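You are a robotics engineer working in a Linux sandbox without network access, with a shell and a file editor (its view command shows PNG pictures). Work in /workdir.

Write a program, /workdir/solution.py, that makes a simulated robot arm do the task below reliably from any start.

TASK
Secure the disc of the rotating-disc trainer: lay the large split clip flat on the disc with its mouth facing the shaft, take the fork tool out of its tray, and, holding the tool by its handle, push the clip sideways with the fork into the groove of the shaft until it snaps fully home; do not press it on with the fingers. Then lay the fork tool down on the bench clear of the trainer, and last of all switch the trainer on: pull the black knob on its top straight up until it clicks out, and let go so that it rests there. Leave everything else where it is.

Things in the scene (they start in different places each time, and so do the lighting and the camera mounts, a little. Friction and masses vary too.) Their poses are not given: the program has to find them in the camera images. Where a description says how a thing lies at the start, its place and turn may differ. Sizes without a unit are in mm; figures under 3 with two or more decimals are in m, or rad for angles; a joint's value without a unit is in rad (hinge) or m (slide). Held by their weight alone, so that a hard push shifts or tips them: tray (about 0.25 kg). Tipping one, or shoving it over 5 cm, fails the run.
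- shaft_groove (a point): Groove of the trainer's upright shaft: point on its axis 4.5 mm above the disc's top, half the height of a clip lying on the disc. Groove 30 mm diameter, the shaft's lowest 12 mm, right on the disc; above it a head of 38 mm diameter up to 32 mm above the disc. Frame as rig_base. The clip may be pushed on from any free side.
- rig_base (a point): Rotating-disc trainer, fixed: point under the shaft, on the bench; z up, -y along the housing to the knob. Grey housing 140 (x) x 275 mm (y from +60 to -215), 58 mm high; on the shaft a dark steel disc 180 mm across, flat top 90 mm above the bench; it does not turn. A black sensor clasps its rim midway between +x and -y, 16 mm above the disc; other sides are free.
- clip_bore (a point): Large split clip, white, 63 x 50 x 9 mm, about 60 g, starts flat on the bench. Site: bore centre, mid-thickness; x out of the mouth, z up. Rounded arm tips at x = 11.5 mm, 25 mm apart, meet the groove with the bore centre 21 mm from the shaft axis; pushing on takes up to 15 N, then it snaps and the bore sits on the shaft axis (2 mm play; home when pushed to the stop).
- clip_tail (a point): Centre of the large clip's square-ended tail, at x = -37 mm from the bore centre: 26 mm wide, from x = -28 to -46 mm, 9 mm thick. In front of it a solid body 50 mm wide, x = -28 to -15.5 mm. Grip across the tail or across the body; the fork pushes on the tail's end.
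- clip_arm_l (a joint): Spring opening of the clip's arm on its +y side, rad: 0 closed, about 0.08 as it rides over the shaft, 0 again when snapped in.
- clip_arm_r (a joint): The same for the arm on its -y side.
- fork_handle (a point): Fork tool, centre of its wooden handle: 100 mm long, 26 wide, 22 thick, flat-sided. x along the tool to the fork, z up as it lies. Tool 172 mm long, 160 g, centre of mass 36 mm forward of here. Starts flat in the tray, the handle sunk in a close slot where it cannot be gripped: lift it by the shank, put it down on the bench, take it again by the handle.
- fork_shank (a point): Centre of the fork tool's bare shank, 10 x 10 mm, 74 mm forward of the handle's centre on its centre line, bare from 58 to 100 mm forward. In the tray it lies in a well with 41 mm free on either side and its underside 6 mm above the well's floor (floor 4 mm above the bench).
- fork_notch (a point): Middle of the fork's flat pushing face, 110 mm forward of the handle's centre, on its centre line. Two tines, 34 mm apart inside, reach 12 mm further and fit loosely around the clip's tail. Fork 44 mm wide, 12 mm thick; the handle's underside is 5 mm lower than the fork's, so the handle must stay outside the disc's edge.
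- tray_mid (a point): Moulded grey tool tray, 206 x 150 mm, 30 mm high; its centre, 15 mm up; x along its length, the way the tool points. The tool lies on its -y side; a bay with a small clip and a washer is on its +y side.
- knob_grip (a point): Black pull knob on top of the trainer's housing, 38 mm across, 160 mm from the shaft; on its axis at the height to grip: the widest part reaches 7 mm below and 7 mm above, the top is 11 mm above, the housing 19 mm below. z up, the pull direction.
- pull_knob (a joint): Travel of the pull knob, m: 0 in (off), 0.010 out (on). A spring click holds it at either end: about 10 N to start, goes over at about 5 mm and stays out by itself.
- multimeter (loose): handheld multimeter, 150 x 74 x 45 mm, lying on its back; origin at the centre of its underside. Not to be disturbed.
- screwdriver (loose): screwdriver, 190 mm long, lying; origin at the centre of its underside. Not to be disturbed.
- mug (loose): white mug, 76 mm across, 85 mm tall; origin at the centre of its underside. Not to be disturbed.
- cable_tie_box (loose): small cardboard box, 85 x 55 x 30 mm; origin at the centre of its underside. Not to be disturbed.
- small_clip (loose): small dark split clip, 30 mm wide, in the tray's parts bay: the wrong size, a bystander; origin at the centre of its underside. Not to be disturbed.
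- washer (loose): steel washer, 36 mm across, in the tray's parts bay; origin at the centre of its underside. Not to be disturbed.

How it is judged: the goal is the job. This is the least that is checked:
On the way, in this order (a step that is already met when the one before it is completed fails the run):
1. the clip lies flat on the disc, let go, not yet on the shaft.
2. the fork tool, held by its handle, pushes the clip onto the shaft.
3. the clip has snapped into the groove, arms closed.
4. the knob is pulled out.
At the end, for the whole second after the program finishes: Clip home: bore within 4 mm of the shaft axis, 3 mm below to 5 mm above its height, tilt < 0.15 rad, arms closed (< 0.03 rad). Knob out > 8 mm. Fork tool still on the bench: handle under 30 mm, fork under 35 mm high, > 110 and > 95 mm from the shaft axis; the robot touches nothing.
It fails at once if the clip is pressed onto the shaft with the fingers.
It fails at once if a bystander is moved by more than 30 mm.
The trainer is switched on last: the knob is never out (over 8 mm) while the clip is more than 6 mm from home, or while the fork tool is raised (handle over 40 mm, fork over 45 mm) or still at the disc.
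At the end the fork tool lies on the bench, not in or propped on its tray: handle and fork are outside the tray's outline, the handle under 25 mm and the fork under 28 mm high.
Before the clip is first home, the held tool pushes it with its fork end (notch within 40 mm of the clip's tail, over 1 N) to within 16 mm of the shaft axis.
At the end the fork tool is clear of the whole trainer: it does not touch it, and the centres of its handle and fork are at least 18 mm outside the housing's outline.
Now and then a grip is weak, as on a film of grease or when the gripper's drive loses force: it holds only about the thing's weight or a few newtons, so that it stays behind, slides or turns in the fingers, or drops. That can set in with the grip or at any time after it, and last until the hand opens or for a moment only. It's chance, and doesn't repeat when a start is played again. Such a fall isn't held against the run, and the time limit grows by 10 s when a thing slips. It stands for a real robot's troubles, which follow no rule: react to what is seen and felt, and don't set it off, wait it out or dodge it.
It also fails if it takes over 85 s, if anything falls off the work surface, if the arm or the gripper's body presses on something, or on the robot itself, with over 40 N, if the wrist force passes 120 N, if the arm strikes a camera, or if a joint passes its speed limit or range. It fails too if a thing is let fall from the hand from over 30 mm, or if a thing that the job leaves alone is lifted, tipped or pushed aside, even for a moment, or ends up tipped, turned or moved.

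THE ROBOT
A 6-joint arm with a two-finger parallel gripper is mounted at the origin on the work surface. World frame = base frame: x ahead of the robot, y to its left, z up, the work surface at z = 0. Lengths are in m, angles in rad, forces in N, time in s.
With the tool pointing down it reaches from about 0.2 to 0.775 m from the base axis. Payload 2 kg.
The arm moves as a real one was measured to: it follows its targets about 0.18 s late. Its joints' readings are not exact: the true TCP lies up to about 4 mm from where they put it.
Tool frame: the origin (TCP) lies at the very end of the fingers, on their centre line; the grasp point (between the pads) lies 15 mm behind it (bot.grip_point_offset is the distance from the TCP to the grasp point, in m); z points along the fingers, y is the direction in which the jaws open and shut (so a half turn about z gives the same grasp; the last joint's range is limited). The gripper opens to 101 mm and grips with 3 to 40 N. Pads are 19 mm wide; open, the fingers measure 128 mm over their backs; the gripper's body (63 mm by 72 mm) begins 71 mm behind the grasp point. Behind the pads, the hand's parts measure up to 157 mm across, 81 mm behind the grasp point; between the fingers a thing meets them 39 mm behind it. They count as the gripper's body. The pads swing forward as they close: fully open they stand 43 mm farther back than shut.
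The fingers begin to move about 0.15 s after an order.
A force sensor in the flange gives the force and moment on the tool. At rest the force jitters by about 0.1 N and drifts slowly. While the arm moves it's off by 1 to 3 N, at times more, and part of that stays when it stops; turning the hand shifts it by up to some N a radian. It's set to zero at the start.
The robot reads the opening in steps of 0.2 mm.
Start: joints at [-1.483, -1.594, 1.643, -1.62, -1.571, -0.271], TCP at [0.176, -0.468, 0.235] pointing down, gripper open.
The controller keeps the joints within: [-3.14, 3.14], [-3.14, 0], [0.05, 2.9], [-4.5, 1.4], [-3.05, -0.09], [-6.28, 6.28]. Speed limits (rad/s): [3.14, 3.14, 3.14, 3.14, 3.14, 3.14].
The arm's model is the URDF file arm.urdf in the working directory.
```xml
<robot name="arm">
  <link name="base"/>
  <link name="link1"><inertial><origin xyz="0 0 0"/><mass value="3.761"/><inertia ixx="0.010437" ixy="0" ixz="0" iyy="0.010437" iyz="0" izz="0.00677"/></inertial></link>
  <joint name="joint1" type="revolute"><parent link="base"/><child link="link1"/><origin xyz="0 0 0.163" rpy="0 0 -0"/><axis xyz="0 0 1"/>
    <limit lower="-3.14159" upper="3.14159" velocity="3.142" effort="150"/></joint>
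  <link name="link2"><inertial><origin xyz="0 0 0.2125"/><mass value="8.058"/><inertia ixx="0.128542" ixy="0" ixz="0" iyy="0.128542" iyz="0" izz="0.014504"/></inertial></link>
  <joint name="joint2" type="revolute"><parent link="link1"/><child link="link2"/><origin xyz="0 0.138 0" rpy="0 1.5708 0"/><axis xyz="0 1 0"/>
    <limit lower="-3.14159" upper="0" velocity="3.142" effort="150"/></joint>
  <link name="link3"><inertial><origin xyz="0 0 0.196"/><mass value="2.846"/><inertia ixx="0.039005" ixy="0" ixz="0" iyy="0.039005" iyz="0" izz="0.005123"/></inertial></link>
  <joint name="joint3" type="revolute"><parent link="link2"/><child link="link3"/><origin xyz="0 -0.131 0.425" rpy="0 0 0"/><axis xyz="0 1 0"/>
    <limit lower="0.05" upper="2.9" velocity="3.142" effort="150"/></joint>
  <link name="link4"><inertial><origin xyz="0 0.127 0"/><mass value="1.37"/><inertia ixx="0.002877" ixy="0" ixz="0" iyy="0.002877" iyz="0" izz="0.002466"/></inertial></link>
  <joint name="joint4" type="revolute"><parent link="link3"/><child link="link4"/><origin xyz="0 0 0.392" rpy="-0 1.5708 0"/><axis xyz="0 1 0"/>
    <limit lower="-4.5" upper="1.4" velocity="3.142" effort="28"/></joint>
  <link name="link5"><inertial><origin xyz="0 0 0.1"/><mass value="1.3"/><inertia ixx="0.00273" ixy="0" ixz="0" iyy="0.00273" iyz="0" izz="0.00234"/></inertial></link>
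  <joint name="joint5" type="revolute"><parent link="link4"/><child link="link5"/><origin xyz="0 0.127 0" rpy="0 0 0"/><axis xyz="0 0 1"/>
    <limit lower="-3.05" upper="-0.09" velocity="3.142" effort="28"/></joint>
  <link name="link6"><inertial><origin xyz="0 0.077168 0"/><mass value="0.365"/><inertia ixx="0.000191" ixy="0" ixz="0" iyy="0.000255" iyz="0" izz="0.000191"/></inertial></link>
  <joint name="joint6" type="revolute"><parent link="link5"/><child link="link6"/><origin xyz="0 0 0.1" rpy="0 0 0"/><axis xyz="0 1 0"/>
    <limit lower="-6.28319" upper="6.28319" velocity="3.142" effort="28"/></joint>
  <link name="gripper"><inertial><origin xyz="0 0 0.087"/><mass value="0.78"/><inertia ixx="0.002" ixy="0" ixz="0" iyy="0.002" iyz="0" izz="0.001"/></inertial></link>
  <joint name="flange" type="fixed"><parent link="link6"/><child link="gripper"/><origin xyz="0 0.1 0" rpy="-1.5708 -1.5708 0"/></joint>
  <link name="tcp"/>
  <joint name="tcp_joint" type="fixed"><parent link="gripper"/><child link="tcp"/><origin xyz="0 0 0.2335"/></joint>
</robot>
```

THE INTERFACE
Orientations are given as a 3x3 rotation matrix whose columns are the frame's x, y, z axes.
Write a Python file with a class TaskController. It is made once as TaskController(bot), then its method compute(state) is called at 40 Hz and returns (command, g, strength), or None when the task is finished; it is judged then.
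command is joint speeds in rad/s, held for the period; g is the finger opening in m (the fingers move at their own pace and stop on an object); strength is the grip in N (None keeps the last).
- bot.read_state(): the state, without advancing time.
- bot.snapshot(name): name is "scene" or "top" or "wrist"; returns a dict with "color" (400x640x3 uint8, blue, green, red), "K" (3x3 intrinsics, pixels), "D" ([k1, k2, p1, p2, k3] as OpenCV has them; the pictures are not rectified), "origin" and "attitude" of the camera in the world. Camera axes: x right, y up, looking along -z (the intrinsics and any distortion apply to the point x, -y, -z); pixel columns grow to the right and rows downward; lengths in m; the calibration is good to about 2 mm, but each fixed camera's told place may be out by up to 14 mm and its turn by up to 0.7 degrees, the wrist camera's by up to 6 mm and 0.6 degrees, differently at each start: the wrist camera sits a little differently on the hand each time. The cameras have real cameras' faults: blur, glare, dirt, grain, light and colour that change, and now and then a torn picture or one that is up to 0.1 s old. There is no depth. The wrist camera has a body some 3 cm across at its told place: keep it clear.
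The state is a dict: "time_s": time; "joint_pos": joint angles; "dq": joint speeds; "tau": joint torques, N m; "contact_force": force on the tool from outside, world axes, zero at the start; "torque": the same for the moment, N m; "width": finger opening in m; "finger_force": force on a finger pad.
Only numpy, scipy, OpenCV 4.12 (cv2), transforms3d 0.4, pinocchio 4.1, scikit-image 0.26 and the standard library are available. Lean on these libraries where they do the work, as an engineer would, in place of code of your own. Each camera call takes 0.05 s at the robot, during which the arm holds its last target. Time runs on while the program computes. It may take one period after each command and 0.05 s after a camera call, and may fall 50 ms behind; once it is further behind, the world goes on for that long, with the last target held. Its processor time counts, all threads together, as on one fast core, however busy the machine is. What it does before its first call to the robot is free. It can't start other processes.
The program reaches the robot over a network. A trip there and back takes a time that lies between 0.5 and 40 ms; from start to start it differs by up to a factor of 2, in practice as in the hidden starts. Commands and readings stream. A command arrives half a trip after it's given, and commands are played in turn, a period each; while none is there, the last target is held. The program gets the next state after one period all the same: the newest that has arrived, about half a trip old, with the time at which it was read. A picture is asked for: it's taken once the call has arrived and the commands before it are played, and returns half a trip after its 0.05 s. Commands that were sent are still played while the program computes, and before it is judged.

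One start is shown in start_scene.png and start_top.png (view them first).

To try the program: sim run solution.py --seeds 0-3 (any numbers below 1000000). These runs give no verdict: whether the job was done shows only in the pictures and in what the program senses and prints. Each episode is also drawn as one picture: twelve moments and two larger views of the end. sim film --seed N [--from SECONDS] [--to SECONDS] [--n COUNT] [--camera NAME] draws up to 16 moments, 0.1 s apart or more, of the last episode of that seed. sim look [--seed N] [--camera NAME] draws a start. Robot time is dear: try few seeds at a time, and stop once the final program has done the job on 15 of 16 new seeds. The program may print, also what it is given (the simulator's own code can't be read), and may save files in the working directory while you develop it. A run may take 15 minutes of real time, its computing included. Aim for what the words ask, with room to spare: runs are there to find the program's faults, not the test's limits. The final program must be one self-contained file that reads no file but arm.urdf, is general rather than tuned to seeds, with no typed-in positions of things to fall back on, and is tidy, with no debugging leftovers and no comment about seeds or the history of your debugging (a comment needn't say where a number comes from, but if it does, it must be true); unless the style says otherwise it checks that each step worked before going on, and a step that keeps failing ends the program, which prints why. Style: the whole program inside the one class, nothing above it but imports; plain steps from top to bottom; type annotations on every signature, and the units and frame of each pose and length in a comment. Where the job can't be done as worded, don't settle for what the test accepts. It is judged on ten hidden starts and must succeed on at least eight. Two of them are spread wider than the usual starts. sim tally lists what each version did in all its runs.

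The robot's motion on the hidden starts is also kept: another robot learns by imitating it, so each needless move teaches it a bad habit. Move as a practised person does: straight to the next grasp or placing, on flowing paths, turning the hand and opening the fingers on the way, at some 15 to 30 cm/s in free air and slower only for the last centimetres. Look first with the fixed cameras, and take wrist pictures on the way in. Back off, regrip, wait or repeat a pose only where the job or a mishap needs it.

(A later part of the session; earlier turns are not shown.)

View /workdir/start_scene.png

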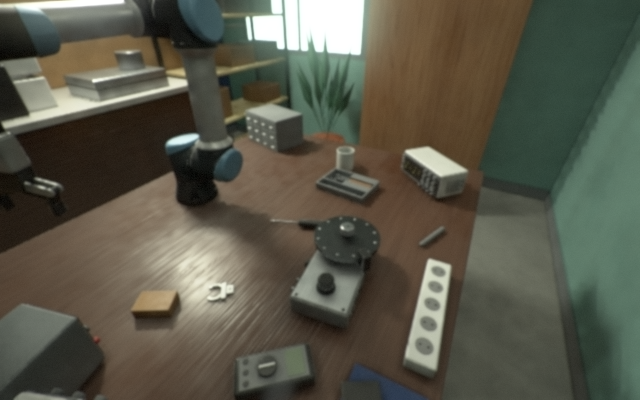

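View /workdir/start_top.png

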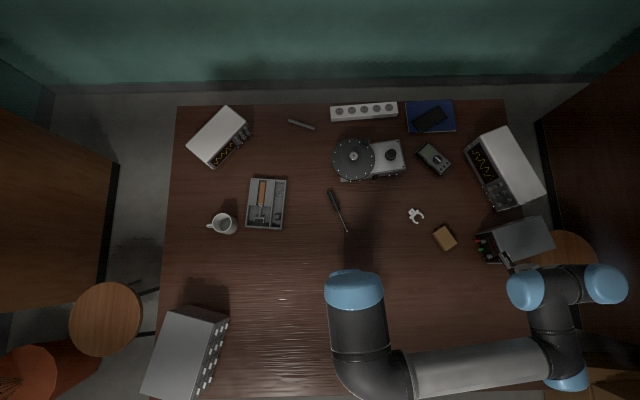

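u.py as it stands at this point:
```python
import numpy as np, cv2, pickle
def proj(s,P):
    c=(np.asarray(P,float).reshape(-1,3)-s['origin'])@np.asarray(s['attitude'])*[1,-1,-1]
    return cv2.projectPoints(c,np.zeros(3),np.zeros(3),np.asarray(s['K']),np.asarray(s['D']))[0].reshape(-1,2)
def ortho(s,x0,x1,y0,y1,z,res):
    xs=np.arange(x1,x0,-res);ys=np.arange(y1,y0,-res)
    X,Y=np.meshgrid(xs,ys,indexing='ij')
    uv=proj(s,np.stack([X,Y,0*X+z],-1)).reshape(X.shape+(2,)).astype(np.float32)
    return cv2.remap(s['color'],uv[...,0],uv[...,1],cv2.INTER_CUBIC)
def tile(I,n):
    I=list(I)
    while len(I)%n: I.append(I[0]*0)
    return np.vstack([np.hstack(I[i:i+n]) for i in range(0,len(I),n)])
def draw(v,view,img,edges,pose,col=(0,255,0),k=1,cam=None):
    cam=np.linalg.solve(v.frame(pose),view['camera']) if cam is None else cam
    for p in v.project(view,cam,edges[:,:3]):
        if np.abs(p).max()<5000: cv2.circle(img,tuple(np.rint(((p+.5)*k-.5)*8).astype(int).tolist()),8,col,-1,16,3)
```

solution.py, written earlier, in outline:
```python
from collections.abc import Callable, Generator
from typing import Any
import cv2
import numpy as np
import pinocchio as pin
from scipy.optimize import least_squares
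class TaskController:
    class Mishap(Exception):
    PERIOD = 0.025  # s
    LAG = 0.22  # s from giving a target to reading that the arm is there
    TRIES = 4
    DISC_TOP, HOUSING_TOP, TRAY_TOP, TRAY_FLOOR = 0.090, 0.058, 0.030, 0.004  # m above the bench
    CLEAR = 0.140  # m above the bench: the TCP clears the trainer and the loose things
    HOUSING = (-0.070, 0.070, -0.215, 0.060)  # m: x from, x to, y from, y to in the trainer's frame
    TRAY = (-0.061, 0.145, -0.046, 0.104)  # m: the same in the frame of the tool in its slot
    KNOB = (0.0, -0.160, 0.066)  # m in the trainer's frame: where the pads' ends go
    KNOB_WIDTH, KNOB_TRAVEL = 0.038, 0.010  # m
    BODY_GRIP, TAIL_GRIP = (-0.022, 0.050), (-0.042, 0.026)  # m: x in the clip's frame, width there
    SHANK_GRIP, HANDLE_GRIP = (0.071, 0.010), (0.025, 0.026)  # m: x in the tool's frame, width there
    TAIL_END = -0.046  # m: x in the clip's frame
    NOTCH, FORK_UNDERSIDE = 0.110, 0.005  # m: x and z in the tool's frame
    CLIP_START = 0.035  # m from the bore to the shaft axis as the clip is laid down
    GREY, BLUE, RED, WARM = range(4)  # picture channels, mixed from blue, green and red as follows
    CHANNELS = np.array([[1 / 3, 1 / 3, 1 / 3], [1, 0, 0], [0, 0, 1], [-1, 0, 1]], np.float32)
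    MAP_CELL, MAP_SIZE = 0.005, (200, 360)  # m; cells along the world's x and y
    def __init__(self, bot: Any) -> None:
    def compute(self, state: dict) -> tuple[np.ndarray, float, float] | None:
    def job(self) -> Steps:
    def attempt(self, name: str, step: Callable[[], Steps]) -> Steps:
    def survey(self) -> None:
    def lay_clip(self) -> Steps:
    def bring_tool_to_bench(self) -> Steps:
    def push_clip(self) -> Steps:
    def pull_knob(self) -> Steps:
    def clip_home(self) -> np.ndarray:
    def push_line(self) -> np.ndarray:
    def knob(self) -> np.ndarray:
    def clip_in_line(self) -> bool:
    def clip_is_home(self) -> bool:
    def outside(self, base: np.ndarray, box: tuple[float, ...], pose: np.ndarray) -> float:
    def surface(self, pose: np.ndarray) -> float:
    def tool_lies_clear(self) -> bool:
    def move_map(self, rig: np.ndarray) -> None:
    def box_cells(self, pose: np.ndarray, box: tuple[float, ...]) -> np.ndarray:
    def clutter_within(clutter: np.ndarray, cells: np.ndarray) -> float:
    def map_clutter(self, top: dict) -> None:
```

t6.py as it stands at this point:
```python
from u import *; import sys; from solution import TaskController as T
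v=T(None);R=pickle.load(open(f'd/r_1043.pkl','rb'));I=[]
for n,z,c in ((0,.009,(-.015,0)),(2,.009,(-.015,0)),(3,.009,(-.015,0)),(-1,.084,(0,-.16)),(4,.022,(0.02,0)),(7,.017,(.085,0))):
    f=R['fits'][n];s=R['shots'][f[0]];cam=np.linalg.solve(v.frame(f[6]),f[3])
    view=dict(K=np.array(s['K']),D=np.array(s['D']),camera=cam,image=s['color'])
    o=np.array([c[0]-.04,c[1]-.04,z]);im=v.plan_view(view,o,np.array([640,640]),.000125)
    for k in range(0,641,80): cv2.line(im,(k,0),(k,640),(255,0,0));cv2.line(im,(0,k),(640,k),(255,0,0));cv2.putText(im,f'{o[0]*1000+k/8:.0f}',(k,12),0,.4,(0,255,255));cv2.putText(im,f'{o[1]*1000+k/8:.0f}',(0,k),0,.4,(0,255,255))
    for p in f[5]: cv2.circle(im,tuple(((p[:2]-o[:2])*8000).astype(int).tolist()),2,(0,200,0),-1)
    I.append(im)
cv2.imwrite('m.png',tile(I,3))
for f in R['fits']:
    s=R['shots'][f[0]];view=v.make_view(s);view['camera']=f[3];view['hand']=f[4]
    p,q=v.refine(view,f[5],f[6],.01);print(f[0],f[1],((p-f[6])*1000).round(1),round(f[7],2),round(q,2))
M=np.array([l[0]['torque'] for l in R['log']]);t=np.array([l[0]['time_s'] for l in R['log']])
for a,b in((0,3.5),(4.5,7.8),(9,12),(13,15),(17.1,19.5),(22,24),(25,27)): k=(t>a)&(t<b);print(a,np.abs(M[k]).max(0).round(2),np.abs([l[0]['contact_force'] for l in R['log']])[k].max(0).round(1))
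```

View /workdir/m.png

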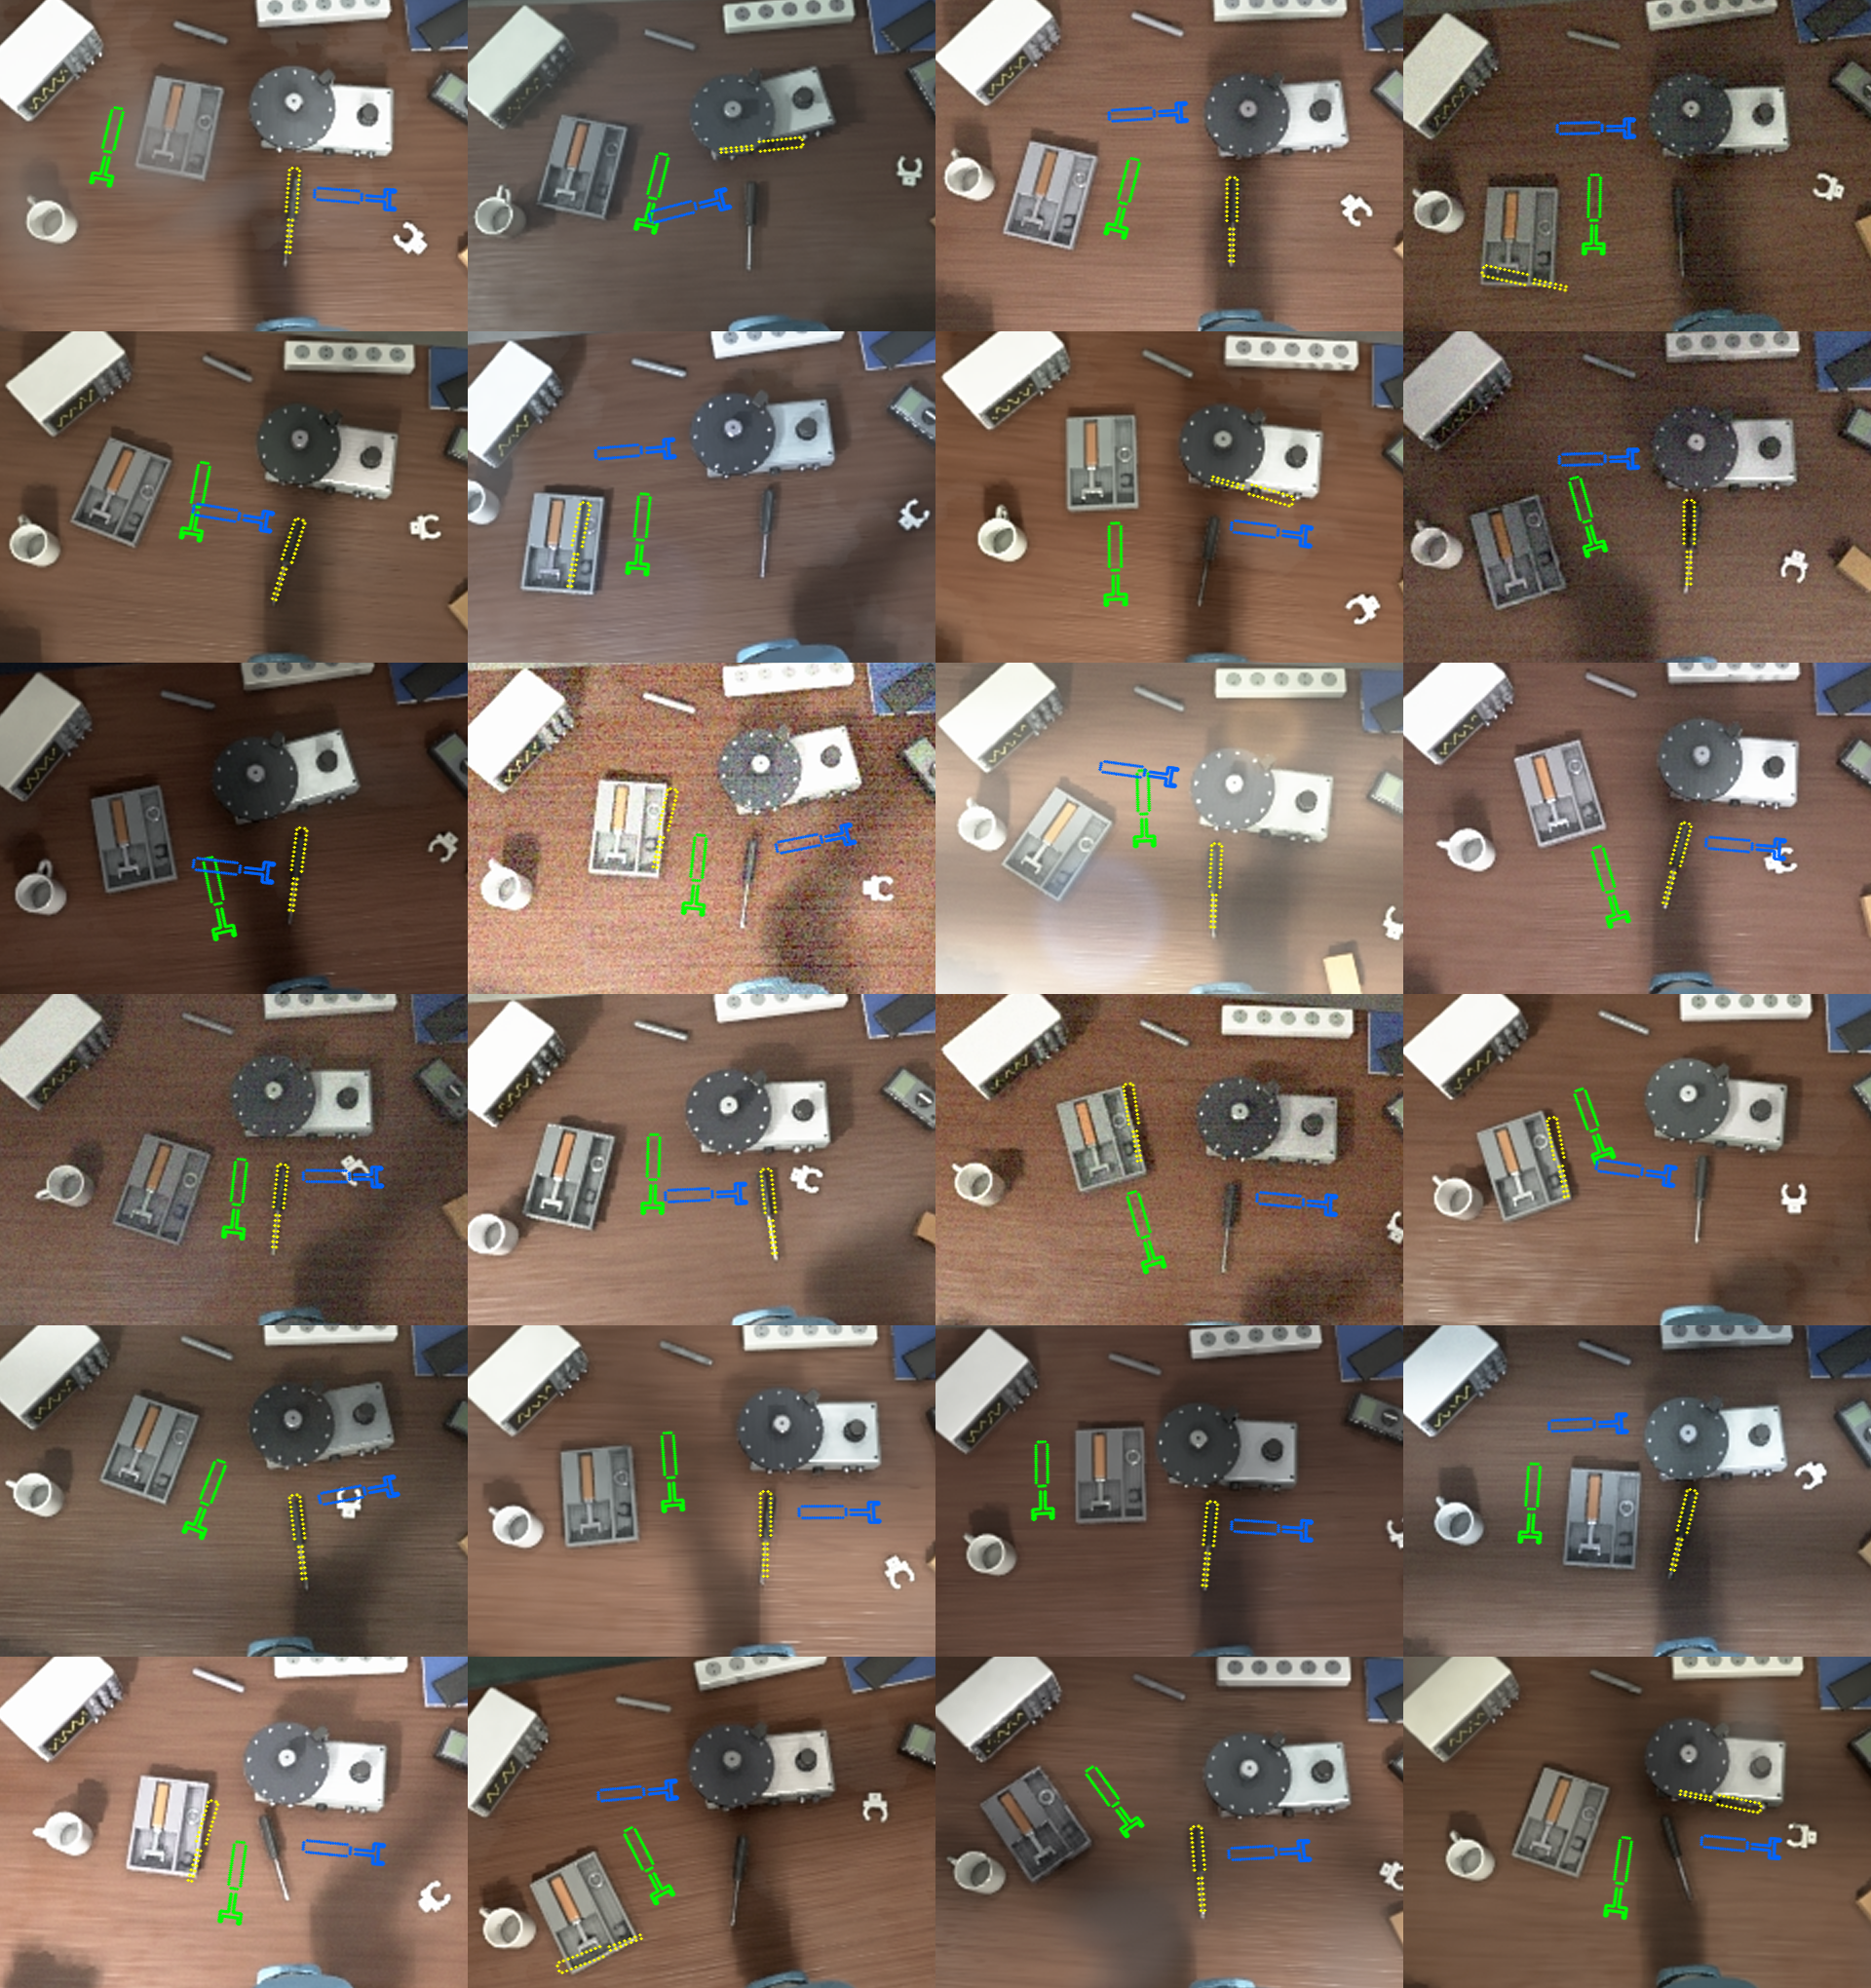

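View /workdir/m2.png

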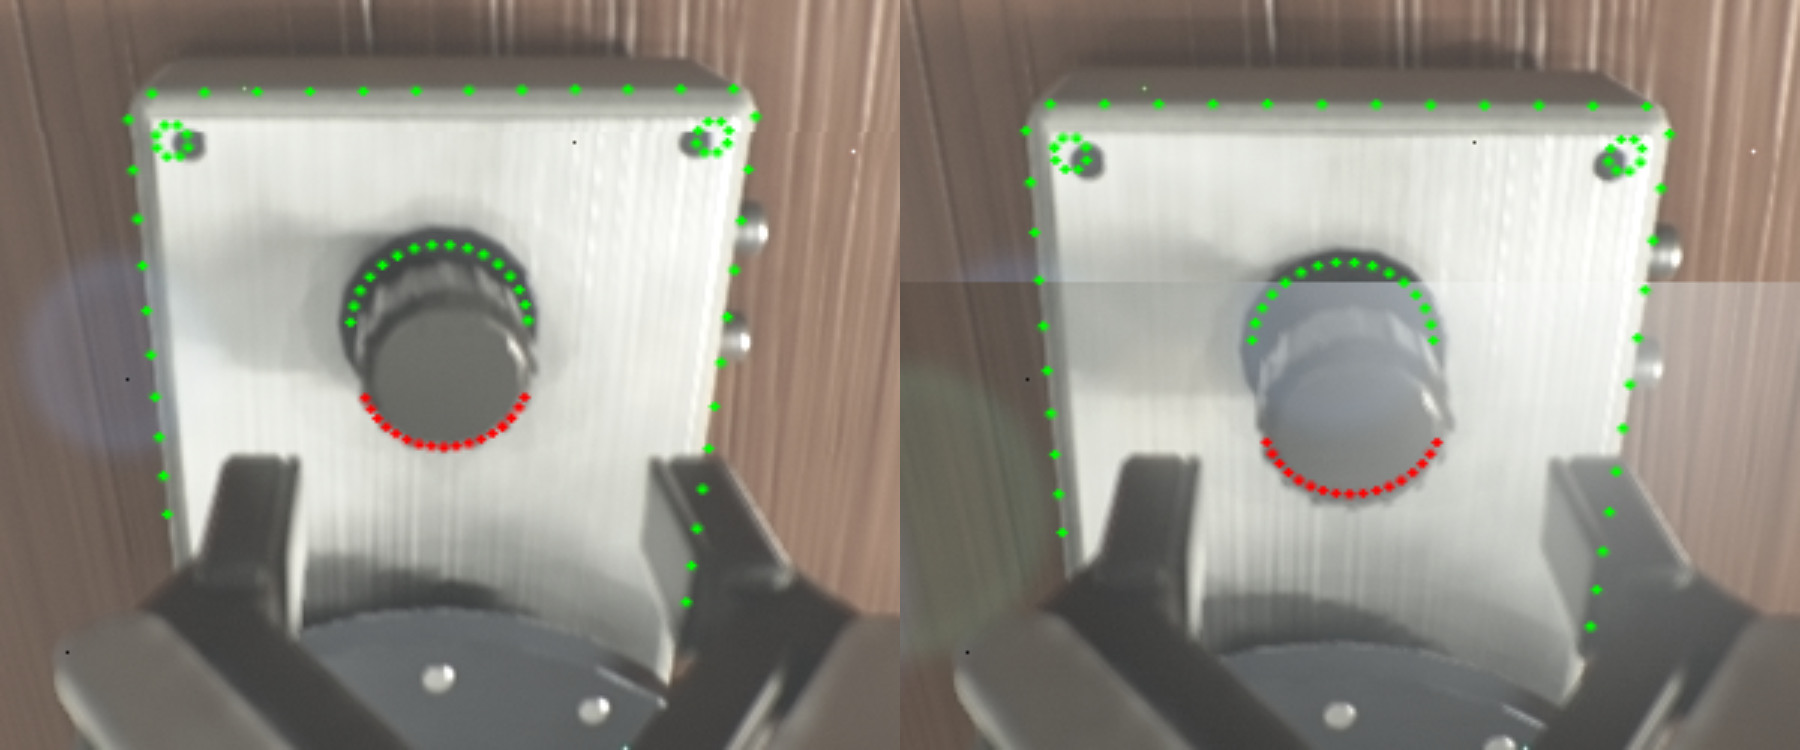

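```bash
cd /workdir; cat > t6.py <<'E'
from u import *; import sys; from solution import TaskController as T
v=T(None);R=pickle.load(open(f'd/r_1043.pkl','rb'));I=[]
for i in (13,14):
    s=R['shots'][i];view=v.make_view(s);view['camera']=np.linalg.solve(v.frame(np.array([.6135,-.0148,0,-.075])),view['camera']@R['mount']);view['image']=s['color']
    o=np.array([-.08,-.23,.058]);im=v.plan_view(view,o,(960,720),1/6000)
    for k in range(0,961,60): cv2.line(im,(k,0),(k,720),(255,0,0));cv2.line(im,(0,k),(960,k),(255,0,0));cv2.putText(im,f'{o[0]*1000+k/6:.0f}',(k,12),0,.4,(0,255,255));cv2.putText(im,f'{o[1]*1000+k/6:.0f}',(0,k),0,.4,(0,255,255))
    I.append(im)
cv2.imwrite('m.png',tile(I,2))
E
python t6.py
```

View /workdir/m.png

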